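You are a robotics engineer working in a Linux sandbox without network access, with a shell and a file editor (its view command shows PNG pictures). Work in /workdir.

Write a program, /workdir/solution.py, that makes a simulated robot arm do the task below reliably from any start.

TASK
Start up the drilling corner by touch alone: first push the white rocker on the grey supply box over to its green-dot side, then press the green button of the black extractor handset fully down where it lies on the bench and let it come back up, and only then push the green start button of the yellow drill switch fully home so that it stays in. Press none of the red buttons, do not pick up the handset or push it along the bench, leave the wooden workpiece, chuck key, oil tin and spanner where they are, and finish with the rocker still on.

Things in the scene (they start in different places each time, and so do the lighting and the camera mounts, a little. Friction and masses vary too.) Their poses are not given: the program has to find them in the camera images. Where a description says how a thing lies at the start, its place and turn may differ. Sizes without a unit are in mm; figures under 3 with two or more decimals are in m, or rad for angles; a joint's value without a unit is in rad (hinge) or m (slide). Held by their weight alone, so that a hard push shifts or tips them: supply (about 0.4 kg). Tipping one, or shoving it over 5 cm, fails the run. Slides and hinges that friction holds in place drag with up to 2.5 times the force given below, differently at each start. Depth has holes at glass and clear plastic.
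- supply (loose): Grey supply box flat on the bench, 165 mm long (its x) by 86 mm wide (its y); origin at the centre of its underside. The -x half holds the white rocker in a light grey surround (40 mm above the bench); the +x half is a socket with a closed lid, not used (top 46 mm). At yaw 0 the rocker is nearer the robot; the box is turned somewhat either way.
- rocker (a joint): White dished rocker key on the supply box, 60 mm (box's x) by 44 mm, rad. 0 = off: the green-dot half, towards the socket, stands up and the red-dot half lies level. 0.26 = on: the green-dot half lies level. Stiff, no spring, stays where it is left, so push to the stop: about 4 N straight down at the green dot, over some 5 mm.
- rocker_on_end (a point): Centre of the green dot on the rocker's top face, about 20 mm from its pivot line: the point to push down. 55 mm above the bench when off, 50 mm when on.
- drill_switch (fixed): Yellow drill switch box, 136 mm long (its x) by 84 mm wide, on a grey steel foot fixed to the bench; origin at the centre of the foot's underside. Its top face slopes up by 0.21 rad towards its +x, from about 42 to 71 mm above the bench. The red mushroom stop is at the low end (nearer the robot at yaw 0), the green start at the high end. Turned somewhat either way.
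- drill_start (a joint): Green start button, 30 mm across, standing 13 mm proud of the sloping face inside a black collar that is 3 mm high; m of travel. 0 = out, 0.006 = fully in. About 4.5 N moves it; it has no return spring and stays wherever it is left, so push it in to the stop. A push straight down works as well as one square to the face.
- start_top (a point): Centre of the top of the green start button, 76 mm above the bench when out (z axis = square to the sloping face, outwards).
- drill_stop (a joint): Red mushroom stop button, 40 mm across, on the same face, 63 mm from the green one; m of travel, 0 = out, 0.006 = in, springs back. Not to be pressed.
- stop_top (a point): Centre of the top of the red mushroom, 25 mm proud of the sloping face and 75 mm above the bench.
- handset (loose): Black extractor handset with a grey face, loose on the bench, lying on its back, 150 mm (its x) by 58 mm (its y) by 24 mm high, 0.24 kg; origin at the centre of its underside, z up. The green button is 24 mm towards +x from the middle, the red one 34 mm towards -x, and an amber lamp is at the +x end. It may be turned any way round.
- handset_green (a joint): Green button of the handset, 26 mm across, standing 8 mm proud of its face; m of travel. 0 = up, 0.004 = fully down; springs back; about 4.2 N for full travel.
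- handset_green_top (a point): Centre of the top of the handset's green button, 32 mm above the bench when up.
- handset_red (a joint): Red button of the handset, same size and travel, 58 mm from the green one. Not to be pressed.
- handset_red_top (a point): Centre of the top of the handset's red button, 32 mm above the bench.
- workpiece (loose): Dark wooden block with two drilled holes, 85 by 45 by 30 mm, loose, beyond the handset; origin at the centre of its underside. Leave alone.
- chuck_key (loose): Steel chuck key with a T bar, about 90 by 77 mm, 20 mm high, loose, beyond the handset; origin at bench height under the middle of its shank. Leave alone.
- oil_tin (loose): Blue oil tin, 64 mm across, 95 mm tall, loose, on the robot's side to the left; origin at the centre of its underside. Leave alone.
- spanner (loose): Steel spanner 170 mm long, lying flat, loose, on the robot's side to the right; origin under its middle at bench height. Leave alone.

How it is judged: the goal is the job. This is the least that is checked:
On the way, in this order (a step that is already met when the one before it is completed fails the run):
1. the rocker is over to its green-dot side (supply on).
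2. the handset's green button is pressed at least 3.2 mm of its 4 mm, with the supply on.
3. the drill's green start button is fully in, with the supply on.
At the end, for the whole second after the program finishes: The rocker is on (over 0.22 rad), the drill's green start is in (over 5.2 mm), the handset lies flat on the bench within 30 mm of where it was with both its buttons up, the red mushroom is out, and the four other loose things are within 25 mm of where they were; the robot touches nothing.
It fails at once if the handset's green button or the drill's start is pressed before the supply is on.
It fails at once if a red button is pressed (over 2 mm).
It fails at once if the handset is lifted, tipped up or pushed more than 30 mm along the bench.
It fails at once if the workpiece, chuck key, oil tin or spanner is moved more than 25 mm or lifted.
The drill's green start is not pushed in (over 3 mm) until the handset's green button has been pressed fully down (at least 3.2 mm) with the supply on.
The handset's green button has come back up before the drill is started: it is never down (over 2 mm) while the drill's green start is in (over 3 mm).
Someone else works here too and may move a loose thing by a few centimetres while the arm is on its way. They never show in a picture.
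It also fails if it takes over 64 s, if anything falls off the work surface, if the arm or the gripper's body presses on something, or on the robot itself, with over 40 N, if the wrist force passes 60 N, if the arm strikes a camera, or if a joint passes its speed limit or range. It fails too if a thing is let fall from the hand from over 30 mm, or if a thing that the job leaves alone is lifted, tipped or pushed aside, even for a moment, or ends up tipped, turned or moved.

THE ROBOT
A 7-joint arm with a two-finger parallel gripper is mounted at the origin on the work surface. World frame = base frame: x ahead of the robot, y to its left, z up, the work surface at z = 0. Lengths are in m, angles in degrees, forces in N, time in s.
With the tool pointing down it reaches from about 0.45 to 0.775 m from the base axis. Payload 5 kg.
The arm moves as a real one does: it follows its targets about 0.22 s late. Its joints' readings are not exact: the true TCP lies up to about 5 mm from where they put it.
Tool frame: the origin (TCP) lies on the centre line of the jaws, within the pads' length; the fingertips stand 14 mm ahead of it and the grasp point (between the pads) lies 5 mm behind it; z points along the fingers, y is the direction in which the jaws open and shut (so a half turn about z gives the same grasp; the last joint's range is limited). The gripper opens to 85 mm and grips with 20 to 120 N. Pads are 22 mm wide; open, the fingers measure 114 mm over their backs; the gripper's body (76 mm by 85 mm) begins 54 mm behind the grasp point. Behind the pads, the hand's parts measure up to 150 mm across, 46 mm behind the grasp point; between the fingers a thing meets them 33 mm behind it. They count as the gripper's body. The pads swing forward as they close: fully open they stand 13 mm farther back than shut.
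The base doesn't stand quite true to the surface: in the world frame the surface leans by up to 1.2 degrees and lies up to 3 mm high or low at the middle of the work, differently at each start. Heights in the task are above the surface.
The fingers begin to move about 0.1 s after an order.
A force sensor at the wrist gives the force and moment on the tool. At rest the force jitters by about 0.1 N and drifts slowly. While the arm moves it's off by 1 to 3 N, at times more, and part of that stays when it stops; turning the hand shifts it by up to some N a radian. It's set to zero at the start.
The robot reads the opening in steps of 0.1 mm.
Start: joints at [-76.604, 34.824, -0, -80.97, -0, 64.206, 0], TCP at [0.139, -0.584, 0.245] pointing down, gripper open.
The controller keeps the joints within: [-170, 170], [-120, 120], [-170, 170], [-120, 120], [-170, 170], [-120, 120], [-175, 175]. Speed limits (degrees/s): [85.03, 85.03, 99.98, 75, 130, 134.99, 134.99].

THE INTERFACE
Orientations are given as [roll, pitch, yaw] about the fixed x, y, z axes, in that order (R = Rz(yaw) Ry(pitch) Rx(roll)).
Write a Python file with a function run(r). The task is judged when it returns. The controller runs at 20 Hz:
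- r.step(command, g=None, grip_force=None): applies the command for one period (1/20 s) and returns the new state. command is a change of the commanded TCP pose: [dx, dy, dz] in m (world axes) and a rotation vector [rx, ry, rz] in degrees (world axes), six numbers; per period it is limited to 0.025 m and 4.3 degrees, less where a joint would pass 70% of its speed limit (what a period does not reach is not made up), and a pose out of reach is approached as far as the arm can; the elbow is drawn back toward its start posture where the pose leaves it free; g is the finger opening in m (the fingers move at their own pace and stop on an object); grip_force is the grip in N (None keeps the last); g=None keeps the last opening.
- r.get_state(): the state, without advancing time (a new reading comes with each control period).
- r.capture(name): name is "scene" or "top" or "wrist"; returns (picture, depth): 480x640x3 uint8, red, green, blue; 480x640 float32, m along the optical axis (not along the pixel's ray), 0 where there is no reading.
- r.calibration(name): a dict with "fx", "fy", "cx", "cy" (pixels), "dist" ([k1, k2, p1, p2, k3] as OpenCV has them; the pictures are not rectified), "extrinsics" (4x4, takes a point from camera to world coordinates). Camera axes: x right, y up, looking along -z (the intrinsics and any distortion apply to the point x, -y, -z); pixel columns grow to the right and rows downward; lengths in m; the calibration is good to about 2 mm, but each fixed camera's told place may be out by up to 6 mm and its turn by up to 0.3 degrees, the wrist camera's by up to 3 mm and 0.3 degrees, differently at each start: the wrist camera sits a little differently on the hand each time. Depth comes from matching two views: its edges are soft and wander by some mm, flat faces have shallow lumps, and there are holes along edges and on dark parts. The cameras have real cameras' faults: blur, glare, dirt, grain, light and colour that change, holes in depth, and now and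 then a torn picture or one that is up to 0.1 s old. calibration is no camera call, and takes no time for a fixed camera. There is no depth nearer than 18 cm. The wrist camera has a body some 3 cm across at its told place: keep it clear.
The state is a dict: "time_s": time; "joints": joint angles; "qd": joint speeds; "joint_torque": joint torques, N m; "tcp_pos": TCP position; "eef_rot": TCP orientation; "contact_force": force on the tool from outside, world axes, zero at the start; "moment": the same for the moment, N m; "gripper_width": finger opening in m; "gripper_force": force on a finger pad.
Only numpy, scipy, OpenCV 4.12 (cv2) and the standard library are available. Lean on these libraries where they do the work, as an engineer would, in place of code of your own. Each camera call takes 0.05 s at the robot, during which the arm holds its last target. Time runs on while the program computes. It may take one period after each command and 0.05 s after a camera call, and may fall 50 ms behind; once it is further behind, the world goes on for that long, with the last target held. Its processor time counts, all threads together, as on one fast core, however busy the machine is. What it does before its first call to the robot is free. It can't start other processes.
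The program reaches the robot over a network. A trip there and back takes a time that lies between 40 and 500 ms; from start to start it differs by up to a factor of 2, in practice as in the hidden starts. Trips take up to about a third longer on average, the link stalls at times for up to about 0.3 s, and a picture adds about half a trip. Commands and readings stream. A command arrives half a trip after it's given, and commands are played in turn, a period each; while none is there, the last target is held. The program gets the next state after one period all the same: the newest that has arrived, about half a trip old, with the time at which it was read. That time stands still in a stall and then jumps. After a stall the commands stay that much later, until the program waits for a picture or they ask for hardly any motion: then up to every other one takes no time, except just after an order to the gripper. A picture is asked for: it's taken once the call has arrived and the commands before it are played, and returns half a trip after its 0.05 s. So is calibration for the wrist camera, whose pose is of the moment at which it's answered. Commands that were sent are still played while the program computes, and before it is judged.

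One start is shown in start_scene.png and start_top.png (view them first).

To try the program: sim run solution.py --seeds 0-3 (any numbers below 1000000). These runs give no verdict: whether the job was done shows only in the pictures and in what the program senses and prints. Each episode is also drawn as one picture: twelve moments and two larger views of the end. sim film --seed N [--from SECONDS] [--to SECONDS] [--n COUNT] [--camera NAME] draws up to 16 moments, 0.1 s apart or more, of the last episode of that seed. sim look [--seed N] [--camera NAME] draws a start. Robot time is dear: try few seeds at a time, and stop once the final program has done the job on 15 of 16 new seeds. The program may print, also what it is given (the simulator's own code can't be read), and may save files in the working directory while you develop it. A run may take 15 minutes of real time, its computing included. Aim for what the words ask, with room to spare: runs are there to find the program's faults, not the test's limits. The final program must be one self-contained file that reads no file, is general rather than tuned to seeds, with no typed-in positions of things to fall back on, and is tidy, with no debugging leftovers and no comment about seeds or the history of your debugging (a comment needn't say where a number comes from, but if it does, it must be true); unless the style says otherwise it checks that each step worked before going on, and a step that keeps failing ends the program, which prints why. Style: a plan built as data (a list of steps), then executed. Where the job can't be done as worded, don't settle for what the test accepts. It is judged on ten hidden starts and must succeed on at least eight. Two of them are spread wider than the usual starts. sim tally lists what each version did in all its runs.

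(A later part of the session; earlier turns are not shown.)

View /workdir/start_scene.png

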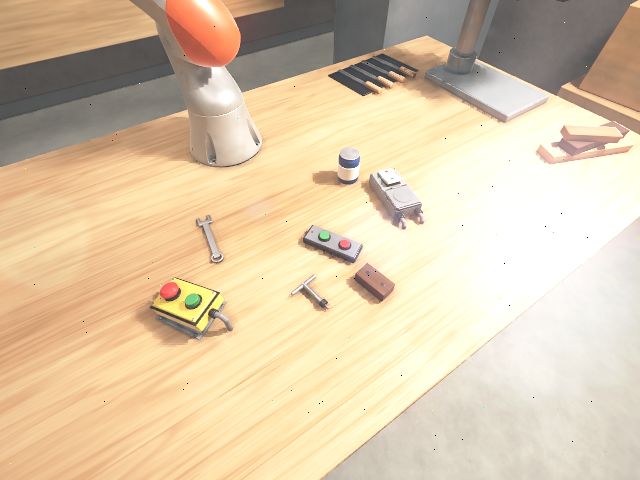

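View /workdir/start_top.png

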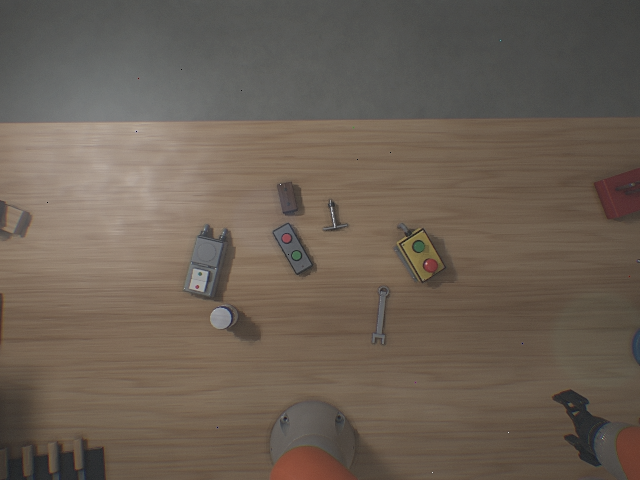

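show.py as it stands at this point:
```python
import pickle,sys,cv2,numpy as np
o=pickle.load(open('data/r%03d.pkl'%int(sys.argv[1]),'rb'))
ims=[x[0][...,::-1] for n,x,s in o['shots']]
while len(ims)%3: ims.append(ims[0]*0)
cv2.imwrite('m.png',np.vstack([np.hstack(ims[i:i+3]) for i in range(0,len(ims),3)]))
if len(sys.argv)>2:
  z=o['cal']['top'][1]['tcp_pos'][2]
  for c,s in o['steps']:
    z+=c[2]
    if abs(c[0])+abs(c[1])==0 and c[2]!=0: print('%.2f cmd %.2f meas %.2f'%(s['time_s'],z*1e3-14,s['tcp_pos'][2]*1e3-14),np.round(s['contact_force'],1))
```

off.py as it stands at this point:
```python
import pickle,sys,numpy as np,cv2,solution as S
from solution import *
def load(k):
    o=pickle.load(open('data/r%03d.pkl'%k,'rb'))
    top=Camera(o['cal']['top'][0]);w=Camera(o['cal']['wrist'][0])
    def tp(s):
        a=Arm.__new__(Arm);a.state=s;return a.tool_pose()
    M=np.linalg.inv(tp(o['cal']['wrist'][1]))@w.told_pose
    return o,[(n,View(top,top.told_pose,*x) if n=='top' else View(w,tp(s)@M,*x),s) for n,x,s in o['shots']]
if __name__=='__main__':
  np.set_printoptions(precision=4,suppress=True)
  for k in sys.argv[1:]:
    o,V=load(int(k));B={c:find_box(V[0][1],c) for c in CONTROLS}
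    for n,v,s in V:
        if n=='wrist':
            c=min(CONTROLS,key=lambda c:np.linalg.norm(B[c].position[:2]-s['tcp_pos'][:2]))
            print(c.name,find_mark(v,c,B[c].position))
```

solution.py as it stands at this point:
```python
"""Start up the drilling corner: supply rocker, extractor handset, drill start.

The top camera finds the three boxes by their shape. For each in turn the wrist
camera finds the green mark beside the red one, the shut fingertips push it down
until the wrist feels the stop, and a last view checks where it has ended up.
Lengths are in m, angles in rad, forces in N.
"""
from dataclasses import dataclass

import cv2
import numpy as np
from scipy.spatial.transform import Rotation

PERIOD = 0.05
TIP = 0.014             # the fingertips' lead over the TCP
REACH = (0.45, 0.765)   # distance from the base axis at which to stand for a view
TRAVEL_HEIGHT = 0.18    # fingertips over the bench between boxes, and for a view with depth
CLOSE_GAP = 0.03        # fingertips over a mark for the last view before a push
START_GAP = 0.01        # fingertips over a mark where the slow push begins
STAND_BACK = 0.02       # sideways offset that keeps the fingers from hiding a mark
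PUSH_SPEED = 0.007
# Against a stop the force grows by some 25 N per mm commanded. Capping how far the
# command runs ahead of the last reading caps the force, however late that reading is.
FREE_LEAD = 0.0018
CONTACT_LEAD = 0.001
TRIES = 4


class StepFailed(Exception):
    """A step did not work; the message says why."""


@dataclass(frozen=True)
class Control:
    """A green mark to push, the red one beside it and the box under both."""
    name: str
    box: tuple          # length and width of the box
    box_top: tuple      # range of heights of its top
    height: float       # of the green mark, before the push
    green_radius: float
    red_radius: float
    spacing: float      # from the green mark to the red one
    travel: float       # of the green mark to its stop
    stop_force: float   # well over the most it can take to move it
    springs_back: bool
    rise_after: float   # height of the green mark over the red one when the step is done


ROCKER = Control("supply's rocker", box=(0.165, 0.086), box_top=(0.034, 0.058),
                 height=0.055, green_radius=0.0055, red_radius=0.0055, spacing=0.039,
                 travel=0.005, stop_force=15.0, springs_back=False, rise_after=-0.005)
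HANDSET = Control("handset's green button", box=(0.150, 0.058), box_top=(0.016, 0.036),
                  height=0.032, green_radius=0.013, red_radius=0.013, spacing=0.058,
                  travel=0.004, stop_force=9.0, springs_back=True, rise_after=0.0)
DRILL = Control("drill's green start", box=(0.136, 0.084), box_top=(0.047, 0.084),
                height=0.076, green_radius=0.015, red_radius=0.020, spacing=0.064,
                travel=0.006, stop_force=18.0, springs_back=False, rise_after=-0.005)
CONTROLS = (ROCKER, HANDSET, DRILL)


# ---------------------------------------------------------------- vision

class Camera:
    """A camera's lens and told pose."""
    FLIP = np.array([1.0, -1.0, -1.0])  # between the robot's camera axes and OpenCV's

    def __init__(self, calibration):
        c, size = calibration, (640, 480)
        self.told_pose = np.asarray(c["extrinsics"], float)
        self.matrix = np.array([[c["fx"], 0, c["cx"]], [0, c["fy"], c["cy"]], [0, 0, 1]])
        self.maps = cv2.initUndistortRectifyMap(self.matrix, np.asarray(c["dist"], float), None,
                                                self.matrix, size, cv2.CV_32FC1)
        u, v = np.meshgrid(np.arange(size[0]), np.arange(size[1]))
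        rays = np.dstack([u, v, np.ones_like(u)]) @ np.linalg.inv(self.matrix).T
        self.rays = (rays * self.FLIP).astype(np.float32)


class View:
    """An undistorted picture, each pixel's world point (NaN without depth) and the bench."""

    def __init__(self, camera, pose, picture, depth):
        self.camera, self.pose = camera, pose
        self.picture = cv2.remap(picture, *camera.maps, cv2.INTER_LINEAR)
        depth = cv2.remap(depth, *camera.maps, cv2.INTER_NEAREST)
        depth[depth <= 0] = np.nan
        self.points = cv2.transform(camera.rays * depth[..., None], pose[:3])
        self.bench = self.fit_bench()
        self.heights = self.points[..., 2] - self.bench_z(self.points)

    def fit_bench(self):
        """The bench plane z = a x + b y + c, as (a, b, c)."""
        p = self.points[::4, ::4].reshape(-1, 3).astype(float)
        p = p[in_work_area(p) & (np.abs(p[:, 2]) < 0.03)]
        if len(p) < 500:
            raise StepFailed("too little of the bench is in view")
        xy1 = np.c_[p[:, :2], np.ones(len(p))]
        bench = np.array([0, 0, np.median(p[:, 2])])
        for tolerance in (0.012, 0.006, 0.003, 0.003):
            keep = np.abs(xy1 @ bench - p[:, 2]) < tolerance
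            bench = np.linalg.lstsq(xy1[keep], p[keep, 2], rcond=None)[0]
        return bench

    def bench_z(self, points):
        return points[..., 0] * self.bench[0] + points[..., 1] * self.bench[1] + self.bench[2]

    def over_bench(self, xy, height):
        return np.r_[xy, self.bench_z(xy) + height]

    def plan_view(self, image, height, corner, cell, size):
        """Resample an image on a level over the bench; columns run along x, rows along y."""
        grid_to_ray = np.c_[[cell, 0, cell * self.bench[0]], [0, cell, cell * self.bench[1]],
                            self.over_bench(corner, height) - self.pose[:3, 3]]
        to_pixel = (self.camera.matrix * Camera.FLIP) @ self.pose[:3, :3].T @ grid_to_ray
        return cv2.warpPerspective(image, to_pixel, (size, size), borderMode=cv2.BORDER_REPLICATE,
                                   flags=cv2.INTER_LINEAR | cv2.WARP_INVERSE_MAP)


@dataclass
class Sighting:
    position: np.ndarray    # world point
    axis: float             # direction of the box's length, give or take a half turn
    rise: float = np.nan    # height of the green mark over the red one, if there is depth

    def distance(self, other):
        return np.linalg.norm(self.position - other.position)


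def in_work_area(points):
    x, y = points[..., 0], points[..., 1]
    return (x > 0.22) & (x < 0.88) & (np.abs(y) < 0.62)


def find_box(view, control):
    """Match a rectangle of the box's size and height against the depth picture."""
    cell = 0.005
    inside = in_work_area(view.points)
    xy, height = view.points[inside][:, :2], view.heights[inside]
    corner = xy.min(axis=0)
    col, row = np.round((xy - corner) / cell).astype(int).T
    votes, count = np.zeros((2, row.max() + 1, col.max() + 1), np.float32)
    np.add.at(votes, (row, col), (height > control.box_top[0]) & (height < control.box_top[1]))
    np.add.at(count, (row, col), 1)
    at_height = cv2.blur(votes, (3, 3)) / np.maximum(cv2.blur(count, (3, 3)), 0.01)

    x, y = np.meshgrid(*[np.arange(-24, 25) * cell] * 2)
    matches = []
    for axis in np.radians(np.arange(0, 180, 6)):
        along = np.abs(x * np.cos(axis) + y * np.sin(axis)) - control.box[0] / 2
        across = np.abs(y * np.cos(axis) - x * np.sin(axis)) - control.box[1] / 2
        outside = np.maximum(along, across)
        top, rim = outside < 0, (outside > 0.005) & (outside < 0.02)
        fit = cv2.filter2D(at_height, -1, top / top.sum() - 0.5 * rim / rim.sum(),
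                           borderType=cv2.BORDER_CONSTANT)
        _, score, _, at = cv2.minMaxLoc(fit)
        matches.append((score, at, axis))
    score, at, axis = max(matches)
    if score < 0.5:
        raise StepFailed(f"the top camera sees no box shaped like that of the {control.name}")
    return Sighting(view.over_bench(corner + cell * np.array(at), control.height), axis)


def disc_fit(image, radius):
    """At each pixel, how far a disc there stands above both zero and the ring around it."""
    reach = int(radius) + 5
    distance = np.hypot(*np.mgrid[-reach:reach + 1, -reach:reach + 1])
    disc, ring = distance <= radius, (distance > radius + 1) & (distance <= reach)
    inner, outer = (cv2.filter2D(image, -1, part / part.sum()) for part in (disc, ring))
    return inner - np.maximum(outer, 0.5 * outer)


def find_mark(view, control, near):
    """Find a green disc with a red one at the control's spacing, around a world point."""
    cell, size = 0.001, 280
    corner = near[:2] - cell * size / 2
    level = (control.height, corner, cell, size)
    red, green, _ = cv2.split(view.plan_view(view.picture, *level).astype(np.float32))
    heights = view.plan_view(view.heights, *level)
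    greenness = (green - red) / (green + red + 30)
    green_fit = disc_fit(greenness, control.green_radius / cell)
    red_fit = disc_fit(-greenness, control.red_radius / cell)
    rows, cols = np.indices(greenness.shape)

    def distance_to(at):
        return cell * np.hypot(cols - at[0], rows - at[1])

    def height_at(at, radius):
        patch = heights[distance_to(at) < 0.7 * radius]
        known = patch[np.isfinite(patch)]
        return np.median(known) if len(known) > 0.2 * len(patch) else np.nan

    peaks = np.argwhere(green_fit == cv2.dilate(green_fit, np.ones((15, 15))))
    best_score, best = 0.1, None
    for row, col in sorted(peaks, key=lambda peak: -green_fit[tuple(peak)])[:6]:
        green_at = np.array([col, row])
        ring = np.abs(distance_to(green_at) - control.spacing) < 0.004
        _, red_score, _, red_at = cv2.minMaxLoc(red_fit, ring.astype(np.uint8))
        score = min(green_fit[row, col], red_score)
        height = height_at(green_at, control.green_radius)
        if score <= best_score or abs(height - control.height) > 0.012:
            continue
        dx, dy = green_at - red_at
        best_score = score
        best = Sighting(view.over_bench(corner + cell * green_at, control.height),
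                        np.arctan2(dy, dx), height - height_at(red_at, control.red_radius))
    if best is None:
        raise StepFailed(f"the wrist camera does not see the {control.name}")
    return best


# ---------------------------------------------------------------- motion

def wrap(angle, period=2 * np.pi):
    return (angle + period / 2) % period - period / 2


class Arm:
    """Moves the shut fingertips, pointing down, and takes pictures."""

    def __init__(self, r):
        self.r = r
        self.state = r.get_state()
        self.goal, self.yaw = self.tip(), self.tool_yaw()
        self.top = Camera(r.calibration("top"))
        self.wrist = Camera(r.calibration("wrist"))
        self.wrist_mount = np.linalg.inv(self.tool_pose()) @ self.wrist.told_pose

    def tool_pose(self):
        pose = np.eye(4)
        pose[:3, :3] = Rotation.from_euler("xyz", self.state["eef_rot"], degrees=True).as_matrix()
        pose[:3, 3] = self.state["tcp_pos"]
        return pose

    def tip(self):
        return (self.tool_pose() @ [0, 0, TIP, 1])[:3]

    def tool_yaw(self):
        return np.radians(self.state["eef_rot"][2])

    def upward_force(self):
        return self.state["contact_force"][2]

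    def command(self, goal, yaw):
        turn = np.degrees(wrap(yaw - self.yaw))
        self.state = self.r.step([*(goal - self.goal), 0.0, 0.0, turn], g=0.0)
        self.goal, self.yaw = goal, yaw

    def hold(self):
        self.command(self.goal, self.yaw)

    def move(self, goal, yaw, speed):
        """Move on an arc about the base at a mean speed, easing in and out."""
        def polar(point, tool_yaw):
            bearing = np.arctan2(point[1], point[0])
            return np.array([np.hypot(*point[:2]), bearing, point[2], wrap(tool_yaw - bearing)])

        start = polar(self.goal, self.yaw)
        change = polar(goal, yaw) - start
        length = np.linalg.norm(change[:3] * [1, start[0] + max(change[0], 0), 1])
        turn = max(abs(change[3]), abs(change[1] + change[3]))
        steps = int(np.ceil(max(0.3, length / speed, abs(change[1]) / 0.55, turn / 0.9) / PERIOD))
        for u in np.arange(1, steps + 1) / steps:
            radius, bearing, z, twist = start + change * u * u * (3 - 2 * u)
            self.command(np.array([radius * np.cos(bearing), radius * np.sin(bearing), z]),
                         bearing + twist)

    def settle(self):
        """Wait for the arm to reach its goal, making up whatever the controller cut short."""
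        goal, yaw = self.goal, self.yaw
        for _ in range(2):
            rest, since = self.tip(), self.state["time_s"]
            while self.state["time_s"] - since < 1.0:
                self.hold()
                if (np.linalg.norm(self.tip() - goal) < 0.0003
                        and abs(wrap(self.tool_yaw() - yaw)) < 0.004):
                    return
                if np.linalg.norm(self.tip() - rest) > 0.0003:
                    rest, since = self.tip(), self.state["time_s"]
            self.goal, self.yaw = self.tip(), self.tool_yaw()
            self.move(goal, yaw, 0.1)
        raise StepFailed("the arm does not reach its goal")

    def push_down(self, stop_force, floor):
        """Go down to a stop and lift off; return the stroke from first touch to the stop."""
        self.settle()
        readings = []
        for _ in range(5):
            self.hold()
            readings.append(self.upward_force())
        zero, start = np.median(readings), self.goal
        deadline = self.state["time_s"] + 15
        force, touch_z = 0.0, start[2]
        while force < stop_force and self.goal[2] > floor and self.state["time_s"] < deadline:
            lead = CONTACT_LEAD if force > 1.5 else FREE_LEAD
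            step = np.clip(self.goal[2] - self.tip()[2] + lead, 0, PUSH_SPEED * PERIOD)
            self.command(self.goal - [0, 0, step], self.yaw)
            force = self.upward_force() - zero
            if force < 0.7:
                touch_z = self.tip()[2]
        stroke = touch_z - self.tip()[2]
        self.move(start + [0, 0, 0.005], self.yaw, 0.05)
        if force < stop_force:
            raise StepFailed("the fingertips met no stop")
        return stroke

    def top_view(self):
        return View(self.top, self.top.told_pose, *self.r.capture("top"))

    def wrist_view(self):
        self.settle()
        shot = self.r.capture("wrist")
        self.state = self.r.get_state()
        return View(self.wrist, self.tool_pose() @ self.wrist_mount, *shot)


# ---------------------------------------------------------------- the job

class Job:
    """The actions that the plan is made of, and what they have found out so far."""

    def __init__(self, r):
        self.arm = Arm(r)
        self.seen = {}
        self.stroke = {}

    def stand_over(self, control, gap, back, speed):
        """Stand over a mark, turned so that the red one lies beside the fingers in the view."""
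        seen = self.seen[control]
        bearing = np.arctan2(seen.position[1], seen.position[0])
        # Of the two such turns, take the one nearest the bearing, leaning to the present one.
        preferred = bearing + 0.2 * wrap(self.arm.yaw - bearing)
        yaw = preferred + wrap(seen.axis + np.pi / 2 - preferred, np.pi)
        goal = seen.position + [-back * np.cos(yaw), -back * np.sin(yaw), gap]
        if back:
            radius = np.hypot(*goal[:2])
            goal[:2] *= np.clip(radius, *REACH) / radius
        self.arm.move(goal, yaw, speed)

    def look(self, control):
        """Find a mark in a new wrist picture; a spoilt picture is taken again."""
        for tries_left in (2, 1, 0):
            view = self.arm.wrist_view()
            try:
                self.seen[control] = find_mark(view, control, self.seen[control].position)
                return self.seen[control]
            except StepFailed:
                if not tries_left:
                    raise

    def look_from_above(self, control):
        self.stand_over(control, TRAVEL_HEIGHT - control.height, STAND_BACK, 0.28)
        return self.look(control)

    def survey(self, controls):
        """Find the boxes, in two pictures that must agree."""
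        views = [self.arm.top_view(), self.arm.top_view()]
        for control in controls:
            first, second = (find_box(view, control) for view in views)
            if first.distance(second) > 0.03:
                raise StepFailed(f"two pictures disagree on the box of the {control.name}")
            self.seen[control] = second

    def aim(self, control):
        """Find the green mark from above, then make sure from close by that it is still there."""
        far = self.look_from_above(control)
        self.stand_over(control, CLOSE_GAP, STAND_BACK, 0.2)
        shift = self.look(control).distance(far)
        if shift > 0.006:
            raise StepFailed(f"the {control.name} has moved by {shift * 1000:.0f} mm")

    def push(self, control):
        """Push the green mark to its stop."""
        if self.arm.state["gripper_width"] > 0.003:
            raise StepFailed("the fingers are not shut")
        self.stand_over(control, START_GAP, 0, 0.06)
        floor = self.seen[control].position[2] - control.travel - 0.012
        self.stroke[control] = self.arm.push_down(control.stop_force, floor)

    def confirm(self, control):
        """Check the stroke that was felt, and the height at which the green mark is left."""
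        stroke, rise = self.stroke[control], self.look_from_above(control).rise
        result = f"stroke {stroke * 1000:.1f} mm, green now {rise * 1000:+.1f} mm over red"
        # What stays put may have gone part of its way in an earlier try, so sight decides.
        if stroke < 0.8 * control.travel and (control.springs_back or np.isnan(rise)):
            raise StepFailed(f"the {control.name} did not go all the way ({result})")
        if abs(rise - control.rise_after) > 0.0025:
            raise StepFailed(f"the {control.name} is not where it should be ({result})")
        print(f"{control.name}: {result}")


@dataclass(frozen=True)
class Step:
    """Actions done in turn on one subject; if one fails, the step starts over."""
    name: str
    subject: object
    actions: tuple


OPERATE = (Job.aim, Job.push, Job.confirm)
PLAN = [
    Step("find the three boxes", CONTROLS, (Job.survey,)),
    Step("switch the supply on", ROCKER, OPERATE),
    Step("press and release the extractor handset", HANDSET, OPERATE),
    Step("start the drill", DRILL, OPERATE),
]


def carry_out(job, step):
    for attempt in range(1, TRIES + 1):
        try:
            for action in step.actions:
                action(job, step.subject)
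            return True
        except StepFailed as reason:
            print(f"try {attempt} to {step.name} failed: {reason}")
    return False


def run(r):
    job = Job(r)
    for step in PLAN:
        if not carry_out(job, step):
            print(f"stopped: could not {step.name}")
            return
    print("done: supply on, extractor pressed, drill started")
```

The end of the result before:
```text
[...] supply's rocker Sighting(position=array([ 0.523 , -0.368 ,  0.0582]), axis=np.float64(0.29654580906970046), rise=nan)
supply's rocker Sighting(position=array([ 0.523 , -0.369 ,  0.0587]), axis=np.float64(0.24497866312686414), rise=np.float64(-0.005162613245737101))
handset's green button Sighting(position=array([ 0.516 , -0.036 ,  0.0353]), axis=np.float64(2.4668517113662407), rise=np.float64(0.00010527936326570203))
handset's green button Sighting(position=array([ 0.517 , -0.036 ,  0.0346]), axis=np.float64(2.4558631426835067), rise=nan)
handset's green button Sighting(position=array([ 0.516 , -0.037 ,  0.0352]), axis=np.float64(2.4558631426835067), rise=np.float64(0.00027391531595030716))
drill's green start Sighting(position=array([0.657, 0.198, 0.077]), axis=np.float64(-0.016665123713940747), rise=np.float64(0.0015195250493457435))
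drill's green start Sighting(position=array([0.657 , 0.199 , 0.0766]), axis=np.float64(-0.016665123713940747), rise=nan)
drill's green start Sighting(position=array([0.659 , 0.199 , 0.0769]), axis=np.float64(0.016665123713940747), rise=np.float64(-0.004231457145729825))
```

```bash
cd /workdir; python3 - <<'E'
s=open('solution.py').read()
old=s[s.index("        bearing = np.arctan2(seen.position[1], seen.position[0])\n        # Of"):s.index("        goal = seen.position + [-back")]
s=s.replace(old,"        yaw = seen.square_yaw(self.yaw[control])\n")
s=s.replace('''        return np.linalg.norm(self.position - other.position)
''','''        return np.linalg.norm(self.position - other.position)

    def square_yaw(self, near):
        """Of the two directions square to the box's length, the one nearer a given one."""
        return near + wrap(self.axis + np.pi / 2 - near, np.pi)
''')
w='''def wrap(angle, period=2 * np.pi):
    return (angle + period / 2) % period - period / 2


'''
s=s.replace(w,'')
s=s.replace("# ---------------------------------------------------------------- vision\n", w+'''def bearing_of(point):
    return np.arctan2(point[1], point[0])


# ---------------------------------------------------------------- vision
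''')
s=s.replace("bearing = np.arctan2(point[1], point[0])","bearing = bearing_of(point)")
s=s.replace('''        self.seen = {}
        self.stroke = {}
''','''        self.seen = {}      # each control's latest sighting
        self.yaw = {}       # roughly how the hand is turned over each control
        self.stroke = {}    # how far each control was felt to go
''')
s=s.replace('''            self.seen[control] = second
''','''            self.seen[control] = second
            self.yaw[control] = second.square_yaw(bearing_of(second.position))
''')
open('solution.py','w').write(s)
E
cat solution.py harness.txt > dev.py; sim run dev.py --seeds 2-5
```

```text
seed 2: ran (47.44 s, 0.52 s of it while the program computed)
  peaks (forces smoothed over 0.04 s; joint_speed as a share of its limit): {'wrist_N': 23.44, 'joint_speed': 0.45}
  printed:
       6.1 supply' [0.507  0.237  0.0579] shift 23.3 axis -13 rise 5.1
       7.5 supply' [0.506  0.237  0.0579] shift 1.0 axis -13 rise 4.1
       17.4 supply' [0.508  0.238  0.0578] shift 2.2 axis -9 rise -5.1
    supply's rocker: stroke 7.2 mm, green now -5.1 mm over red
       19.2 handset [0.525  0.046  0.0321] shift 32.7 axis -51 rise 0.1
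       20.9 handset [0.525  0.047  0.0321] shift 1.0 axis -50 rise 0.1
       28.8 handset [0.525  0.046  0.0321] shift 1.0 axis -51 rise -0.1
    handset's green button: stroke 4.3 mm, green now -0.1 mm over red
       32.8 drill's [ 0.626  -0.159   0.0735] shift 16.7 axis -10 rise 1.4
       34.3 drill's [ 0.626  -0.159   0.0736] shift 0.1 axis -9 rise 1.2
       46.0 drill's [ 0.627  -0.16    0.0737] shift 1.4 axis -10 rise -4.5
    drill's green start: stroke 6.5 mm, green now -4.5 mm over red
    done: supply on, extractor pressed, drill started
    saved 5
seed 3: ran (43.83 s, 0.62 s of it while the program computed)
  peaks (forces smoothed over 0.04 s; joint_speed as a share of its limit): {'wrist_N': 22.15, 'joint_speed': 0.54}
  printed:
       4.1 supply' [ 0.567  -0.332   0.0529] shift 24.3 axis 16 rise 4.7
       5.6 supply' [ 0.567 -0.331  0.053] shift 1.0 axis 18 rise 4.4
       14.9 supply' [ 0.567 -0.333  0.053] shift 2.0 axis 13 rise -4.4
    supply's rocker: stroke 7.2 mm, green now -4.4 mm over red
       17.3 handset [ 0.51   -0.042   0.0304] shift 23.6 axis 57 rise 0.0
       18.9 handset [ 0.51   -0.042   0.0302] shift 0.2 axis 57 rise -0.0
       26.8 handset [ 0.51   -0.041   0.0302] shift 1.0 axis 58 rise 0.1
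    handset's green button: stroke 4.3 mm, green now +0.1 mm over red
       30.3 drill's [0.603  0.272  0.0783] shift 23.1 axis 2 rise 1.2
       31.7 drill's [0.604  0.273  0.0782] shift 1.4 axis 2 rise 0.9
       42.4 drill's [0.605  0.273  0.0782] shift 1.0 axis 3 rise -4.7
    drill's green start: stroke 6.7 mm, green now -4.7 mm over red
    done: supply on, extractor pressed, drill started
    saved 3
seed 4: ran (44.23 s, 0.53 s of it while the program computed)
  peaks (forces smoothed over 0.04 s; joint_speed as a share of its limit): {'wrist_N': 22.01, 'joint_speed': 0.4}
  printed:
       5.9 supply' [0.572  0.186  0.0554] shift 19.8 axis -14 rise 5.0
       7.3 supply' [0.572  0.186  0.0554] shift 0.0 axis -16 rise nan
       17.3 supply' [0.573  0.187  0.0551] shift 1.4 axis -12 rise -5.0
    supply's rocker: stroke 7.2 mm, green now -5.0 mm over red
       19.2 handset [ 0.565  -0.055   0.0329] shift 29.3 axis -48 rise 0.1
       20.8 handset [ 0.566 -0.055  0.033] shift 1.0 axis -48 rise -0.0
       27.9 handset [ 0.565 -0.055  0.033] shift 1.0 axis -49 rise 0.2
    handset's green button: stroke 4.3 mm, green now +0.2 mm over red
       30.1 drill's [ 0.563  -0.358   0.0783] shift 27.6 axis -36 rise 1.5
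       31.5 drill's [ 0.565  -0.357   0.0783] shift 2.2 axis -34 rise 1.1
       42.8 drill's [ 0.565  -0.358   0.0783] shift 1.0 axis -34 rise -4.5
    drill's green start: stroke 6.7 mm, green now -4.5 mm over red
    done: supply on, extractor pressed, drill started
    saved 6
seed 5: ran (42.51 s, 0.57 s of it while the program computed)
  peaks (forces smoothed over 0.04 s; joint_speed as a share of its limit): {'wrist_N': 26.95, 'joint_speed': 0.43}
  printed:
       4.3 supply' [ 0.427  -0.216   0.0505] shift 23.3 axis -11 rise 4.9
       5.8 supply' [ 0.427  -0.215   0.0503] shift 1.0 axis -9 rise 4.5
       14.4 supply' [ 0.427  -0.217   0.0506] shift 2.0 axis -13 rise -5.3
    supply's rocker: stroke 6.7 mm, green now -5.3 mm over red
       17.3 handset [ 0.574  -0.076   0.0303] shift 31.4 axis -95 rise -0.1
       18.9 handset [ 0.574  -0.077   0.0299] shift 1.1 axis -95 rise 0.1
       26.6 handset [ 0.574  -0.077   0.0301] shift 0.3 axis -95 rise 0.0
    handset's green button: stroke 4.3 mm, green now +0.0 mm over red
       29.4 drill's [0.576  0.339  0.0816] shift 22.2 axis -20 rise 1.4
       30.9 drill's [0.577  0.338  0.0813] shift 1.4 axis -21 rise 1.1
       41.1 drill's [0.578  0.338  0.0814] shift 1.0 axis -20 rise -4.3
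    drill's green start: stroke 7.1 mm, green now -4.3 mm over red
    done: supply on, extractor pressed, drill started
    saved 4
seed 2 drawn, picture: /workdir/pics/film_7_2.png
seed 3 drawn, picture: /workdir/pics/film_7_3.png
seed 4 drawn, picture: /workdir/pics/film_7_4.png
seed 5 drawn, picture: /workdir/pics/film_7_5.png
4 run
```

View /workdir/pics/film_7_2.png

```bash
cd /workdir; python3 show.py 5 f | awk 'NR%6==0'
```

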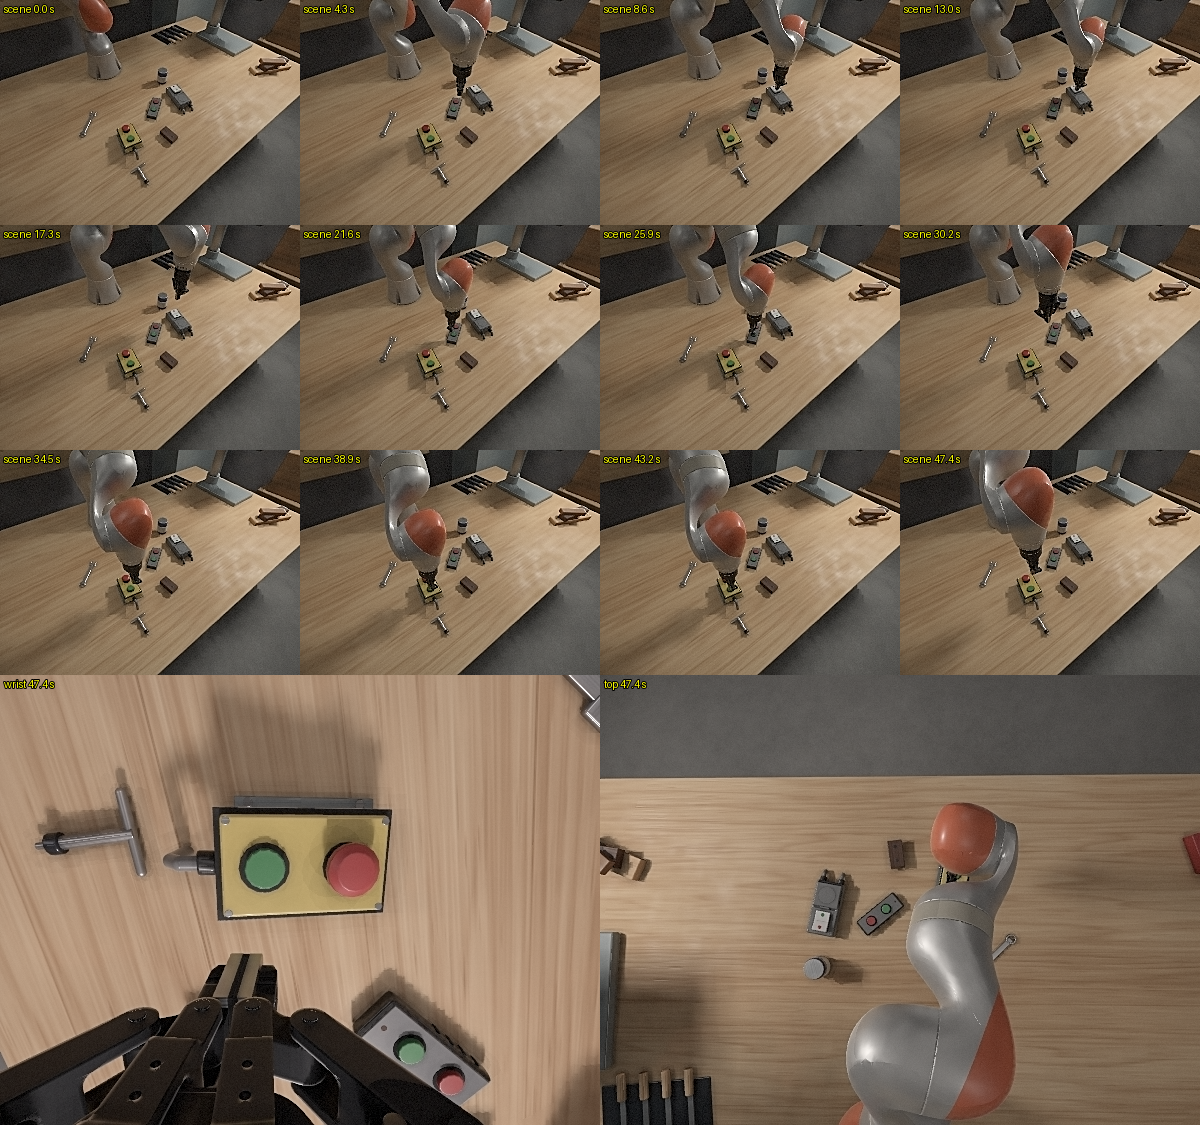

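```text
9.22 cmd 66.09 meas 67.84 [-0.2  0.  -0.1]
9.53 cmd 64.90 meas 66.46 [-0.6 -0.2 -0.1]
9.90 cmd 63.35 meas 65.00 [-0.5  0.1  0. ]
10.22 cmd 62.47 meas 64.06 [-0.4  0.  -0.2]
10.52 cmd 61.25 meas 62.93 [-0.4  0.1 -0.3]
10.81 cmd 60.27 meas 61.93 [-0.3  0.3 -0. ]
11.12 cmd 59.34 meas 60.83 [-0.3 -0.3  2.9]
11.66 cmd 58.65 meas 59.62 [ 1.8 -1.3  5.7]
11.97 cmd 58.32 meas 59.17 [ 2.4 -1.1  6. ]
12.27 cmd 57.84 meas 58.77 [ 2.7 -1.1  5.8]
12.57 cmd 57.36 meas 58.29 [ 2.8 -0.9  5.4]
12.87 cmd 56.94 meas 57.86 [ 2.4 -0.6  5.8]
13.14 cmd 56.50 meas 57.44 [ 2.5 -0.6  5.4]
13.46 cmd 56.02 meas 56.96 [ 2.3 -0.7  5.4]
13.76 cmd 55.60 meas 56.52 [ 2.5 -0.6  5.2]
14.06 cmd 55.13 meas 56.07 [ 2.5 -0.6  5.1]
14.33 cmd 54.75 meas 55.68 [ 2.5 -0.1  5.2]
14.67 cmd 54.22 meas 55.14 [2.8 0.  5.3]
14.96 cmd 53.76 meas 54.64 [ 2.4 -0.2  5.1]
15.26 cmd 53.30 meas 54.19 [ 2.5 -0.2  5.9]
15.54 cmd 53.84 meas 53.94 [ 0.6 -1.4 15.7]
15.86 cmd 72.04 meas 53.97 [ 0.9 -1.1 11. ]
22.59 cmd 40.32 meas 42.07 [-0.1  0.1  0. ]
22.88 cmd 39.54 meas 41.10 [-0.3  0.3  0. ]
23.19 cmd 38.36 meas 39.97 [-0.2  0.1  0.4]
23.49 cmd 37.11 meas 38.73 [-0.4  0.   0.4]
23.77 cmd 35.96 meas 37.62 [-0.3  0.3  0.4]
24.07 cmd 34.79 meas 36.46 [-0.2  0.2  0.4]
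24.37 cmd 33.68 meas 35.32 [-0.1  0.2  0.3]
24.69 cmd 32.54 meas 34.15 [-0.1 -0.   0.3]
24.99 cmd 31.37 meas 32.97 [-0.5  0.3  1.7]
25.48 cmd 30.53 meas 31.50 [-0.8  0.4  2.2]
25.79 cmd 30.03 meas 30.82 [-1.   0.4  2.9]
26.07 cmd 29.41 meas 30.29 [-0.7  0.6  3.5]
26.37 cmd 28.73 meas 29.68 [-1.   0.4  3.5]
26.78 cmd 27.98 meas 28.95 [-2.   0.1  7.8]
27.08 cmd 41.02 meas 28.57 [-5.9 -0.1 23.5]
35.88 cmd 82.52 meas 83.57 [ 0.2 -0.2 -0.1]
36.16 cmd 81.64 meas 83.29 [-0.1 -0.1 -0.2]
36.48 cmd 80.34 meas 81.92 [-0.2 -0.4  0.1]
36.76 cmd 79.45 meas 81.06 [-0.2 -0.2  0.1]
37.07 cmd 78.32 meas 79.92 [ 0.1 -0.  -0. ]
37.36 cmd 77.21 meas 78.86 [0.1 0.3 0.3]
37.59 cmd 76.24 meas 78.04 [ 0.  -0.2  0.2]
38.11 cmd 74.80 meas 76.47 [ 0.1 -0.5  0.2]
38.65 cmd 74.24 meas 75.13 [-0.2  0.3  7.3]
38.97 cmd 73.91 meas 74.89 [-0.   0.2  7.7]
39.27 cmd 73.52 meas 74.44 [0.5 0.2 7.6]
39.57 cmd 73.25 meas 74.20 [ 0.8 -0.1  7.6]
39.86 cmd 72.88 meas 73.83 [ 1.1 -0.   7.7]
40.17 cmd 72.60 meas 73.55 [ 1.5 -0.1  7.7]
40.43 cmd 72.31 meas 73.26 [ 2.2 -0.1  7.9]
40.75 cmd 71.98 meas 72.87 [ 2.3 -0.2  8. ]
41.06 cmd 71.59 meas 72.52 [ 2.9 -0.1  8. ]
41.36 cmd 71.22 meas 72.16 [ 3.3 -0.2  7.9]
41.67 cmd 70.87 meas 71.81 [ 3.9 -0.2  8.2]
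41.93 cmd 70.58 meas 71.53 [ 4.1 -0.1  8.2]
42.26 cmd 70.24 meas 71.20 [ 4.5 -0.4  8.4]
42.56 cmd 69.95 meas 70.88 [ 5.  -0.3  8.7]
42.88 cmd 69.65 meas 70.59 [ 5.4 -0.7  8.6]
43.15 cmd 69.36 meas 70.32 [ 5.5 -0.9  8.9]
43.45 cmd 69.14 meas 70.13 [ 5.1 -0.9 11.3]
43.77 cmd 69.02 meas 70.00 [ 4.3 -0.8 15.3]
44.22 cmd 69.78 meas 69.93 [ 3.7 -0.5 18. ]
44.50 cmd 87.73 meas 70.32 [ 2.3 -0.8  3.4]
```

```bash
cd /workdir; python3 - <<'E'
s=open('solution.py').read()
s=s.replace('''FREE_LEAD = 0.0018
CONTACT_LEAD = 0.001
''','''FREE_LEAD = 0.0018
STOP_LEAD = 0.0012
''')
old=s[s.index("    def push_down("):s.index("    def top_view")]
new='''    def push_down(self, travel, stop_force):
        """Go down to a stop and lift off; return the stroke from first touch to the stop."""
        self.settle()
        readings = []
        for _ in range(5):
            self.hold()
            readings.append(self.upward_force())
        zero, start = np.median(readings), self.goal
        floor = start[2] - 2 * START_GAP - travel
        deadline = self.state["time_s"] + 15
        force, stroke, touch_z = 0.0, 0.0, start[2]
        while force < stop_force and self.goal[2] > floor and self.state["time_s"] < deadline:
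            near_stop = stroke > travel - STOP_LEAD or force > 0.7 * stop_force
            room = (STOP_LEAD if near_stop else FREE_LEAD) - (self.tip()[2] - self.goal[2])
            self.command(self.goal - [0, 0, np.clip(room, 0, PUSH_SPEED * PERIOD)], self.yaw)
            force = self.upward_force() - zero
            if force < TOUCH_FORCE:
                touch_z = self.tip()[2]
            stroke = touch_z - self.tip()[2]
        self.move(start + [0, 0, 0.005], self.yaw, 0.06)
        if force < stop_force:
            raise StepFailed("the fingertips met no stop")
        return stroke

'''
s=s.replace(old,new)
s=s.replace("PUSH_SPEED = 0.007\n","PUSH_SPEED = 0.007\nTOUCH_FORCE = 0.7\n")
s=s.replace('''        floor = self.seen[control].position[2] - control.travel - 0.012
        self.stroke[control] = self.arm.push_down(control.stop_force, floor)''','''        self.stroke[control] = self.arm.push_down(control.travel, control.stop_force)''')
open('solution.py','w').write(s)
E
cat > marg.py <<'E'
import sys,numpy as np,types,re
src=open('solution.py').read()
src=src.replace("    score, at, axis = max(matches)\n","    score, at, axis = max(matches); LOG.append(score)\n")
src=src.replace("        if score <= best_score or","        LOG.append((round(float(score),2),round(float(height),3)))\n        if score <= best_score or")
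m=types.ModuleType('solution');m.LOG=[];sys.modules['solution']=m;exec(src,m.__dict__)
from off import *
for k in sys.argv[1:]:
    o,V=load(int(k));m.LOG.clear();B={c:find_box(V[1][1] if V[1][0]=='top' else V[0][1],c) for c in CONTROLS}
    print(k,'box',np.round(m.LOG,2),'cap dt',round(V[1][2]['time_s']-V[0][2]['time_s'],2))
    done=set();row={}
    for n,v,s in V:
        if n=='wrist':
            c=min(CONTROLS,key=lambda c:np.linalg.norm(B[c].position[:2]-s['tcp_pos'][:2]))
            m.LOG.clear()
            try: f=find_mark(v,c,B[c].position)
            except StepFailed: print('FAIL');continue
            L=sorted(m.LOG)[::-1]
            if c not in done:
                done.add(c);off={ROCKER:-.021,HANDSET:.024,DRILL:.028}[c]
                row[c]=['d=%s'%np.round(1e3*(f.position[:2]-off*np.array([np.cos(f.axis),np.sin(f.axis)])-B[c].position[:2]))]
            row[c].append('%.2f/%.2f'%(L[0][0],L[1][0]))
    for c in row: print('   ',c.name[:7],*row[c])
E
python3 marg.py 2 3 4 5 6
```

```text
2 box [0.86 0.85 0.78] cap dt 2.85
    supply' d=[-2. -7.] 0.19/0.06 0.22/0.07 0.19/0.04
    handset d=[  5. -11.] 0.25/0.04 0.30/0.05 0.25/0.04
    drill's d=[ -6. -12.] 0.27/0.02 0.31/0.03 0.22/0.02
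3 box [0.87 0.85 0.83] cap dt 0.22
    supply' d=[-3. -1.] 0.20/0.06 0.24/0.06 0.21/0.05
    handset d=[ 2. -2.] 0.27/0.03 0.29/0.05 0.27/0.03
    drill's d=[-5.  1.] 0.31/0.01 0.31/0.02 0.34/0.02
4 box [0.88 0.88 0.82] cap dt 0.23
    supply' d=[-2. -5.] 0.17/0.04 0.23/0.06 0.22/0.04
    handset d=[ 6. -7.] 0.28/0.03 0.30/0.03 0.28/0.03
    drill's d=[-5.  4.] 0.29/0.03 0.30/0.03 0.29/0.04
5 box [0.87 0.82 0.81] cap dt 0.28
    supply' d=[-3. -8.] 0.18/0.03 0.13/0.05 0.12/0.03
    handset d=[ -0. -10.] 0.21/0.02 0.20/0.03 0.22/0.03
    drill's d=[-12.   1.] 0.19/0.02 0.19/0.02 0.22/0.02
6 box [0.88 0.83 0.8 ] cap dt 0.26
    supply' d=[ 2. -4.] 0.18/0.04 0.20/0.05 0.17/0.04
    handset d=[ 4. -2.] 0.23/0.03 0.24/0.04 0.22/0.03
    drill's d=[0. 3.] 0.27/0.02 0.29/0.02 0.27/0.02
```

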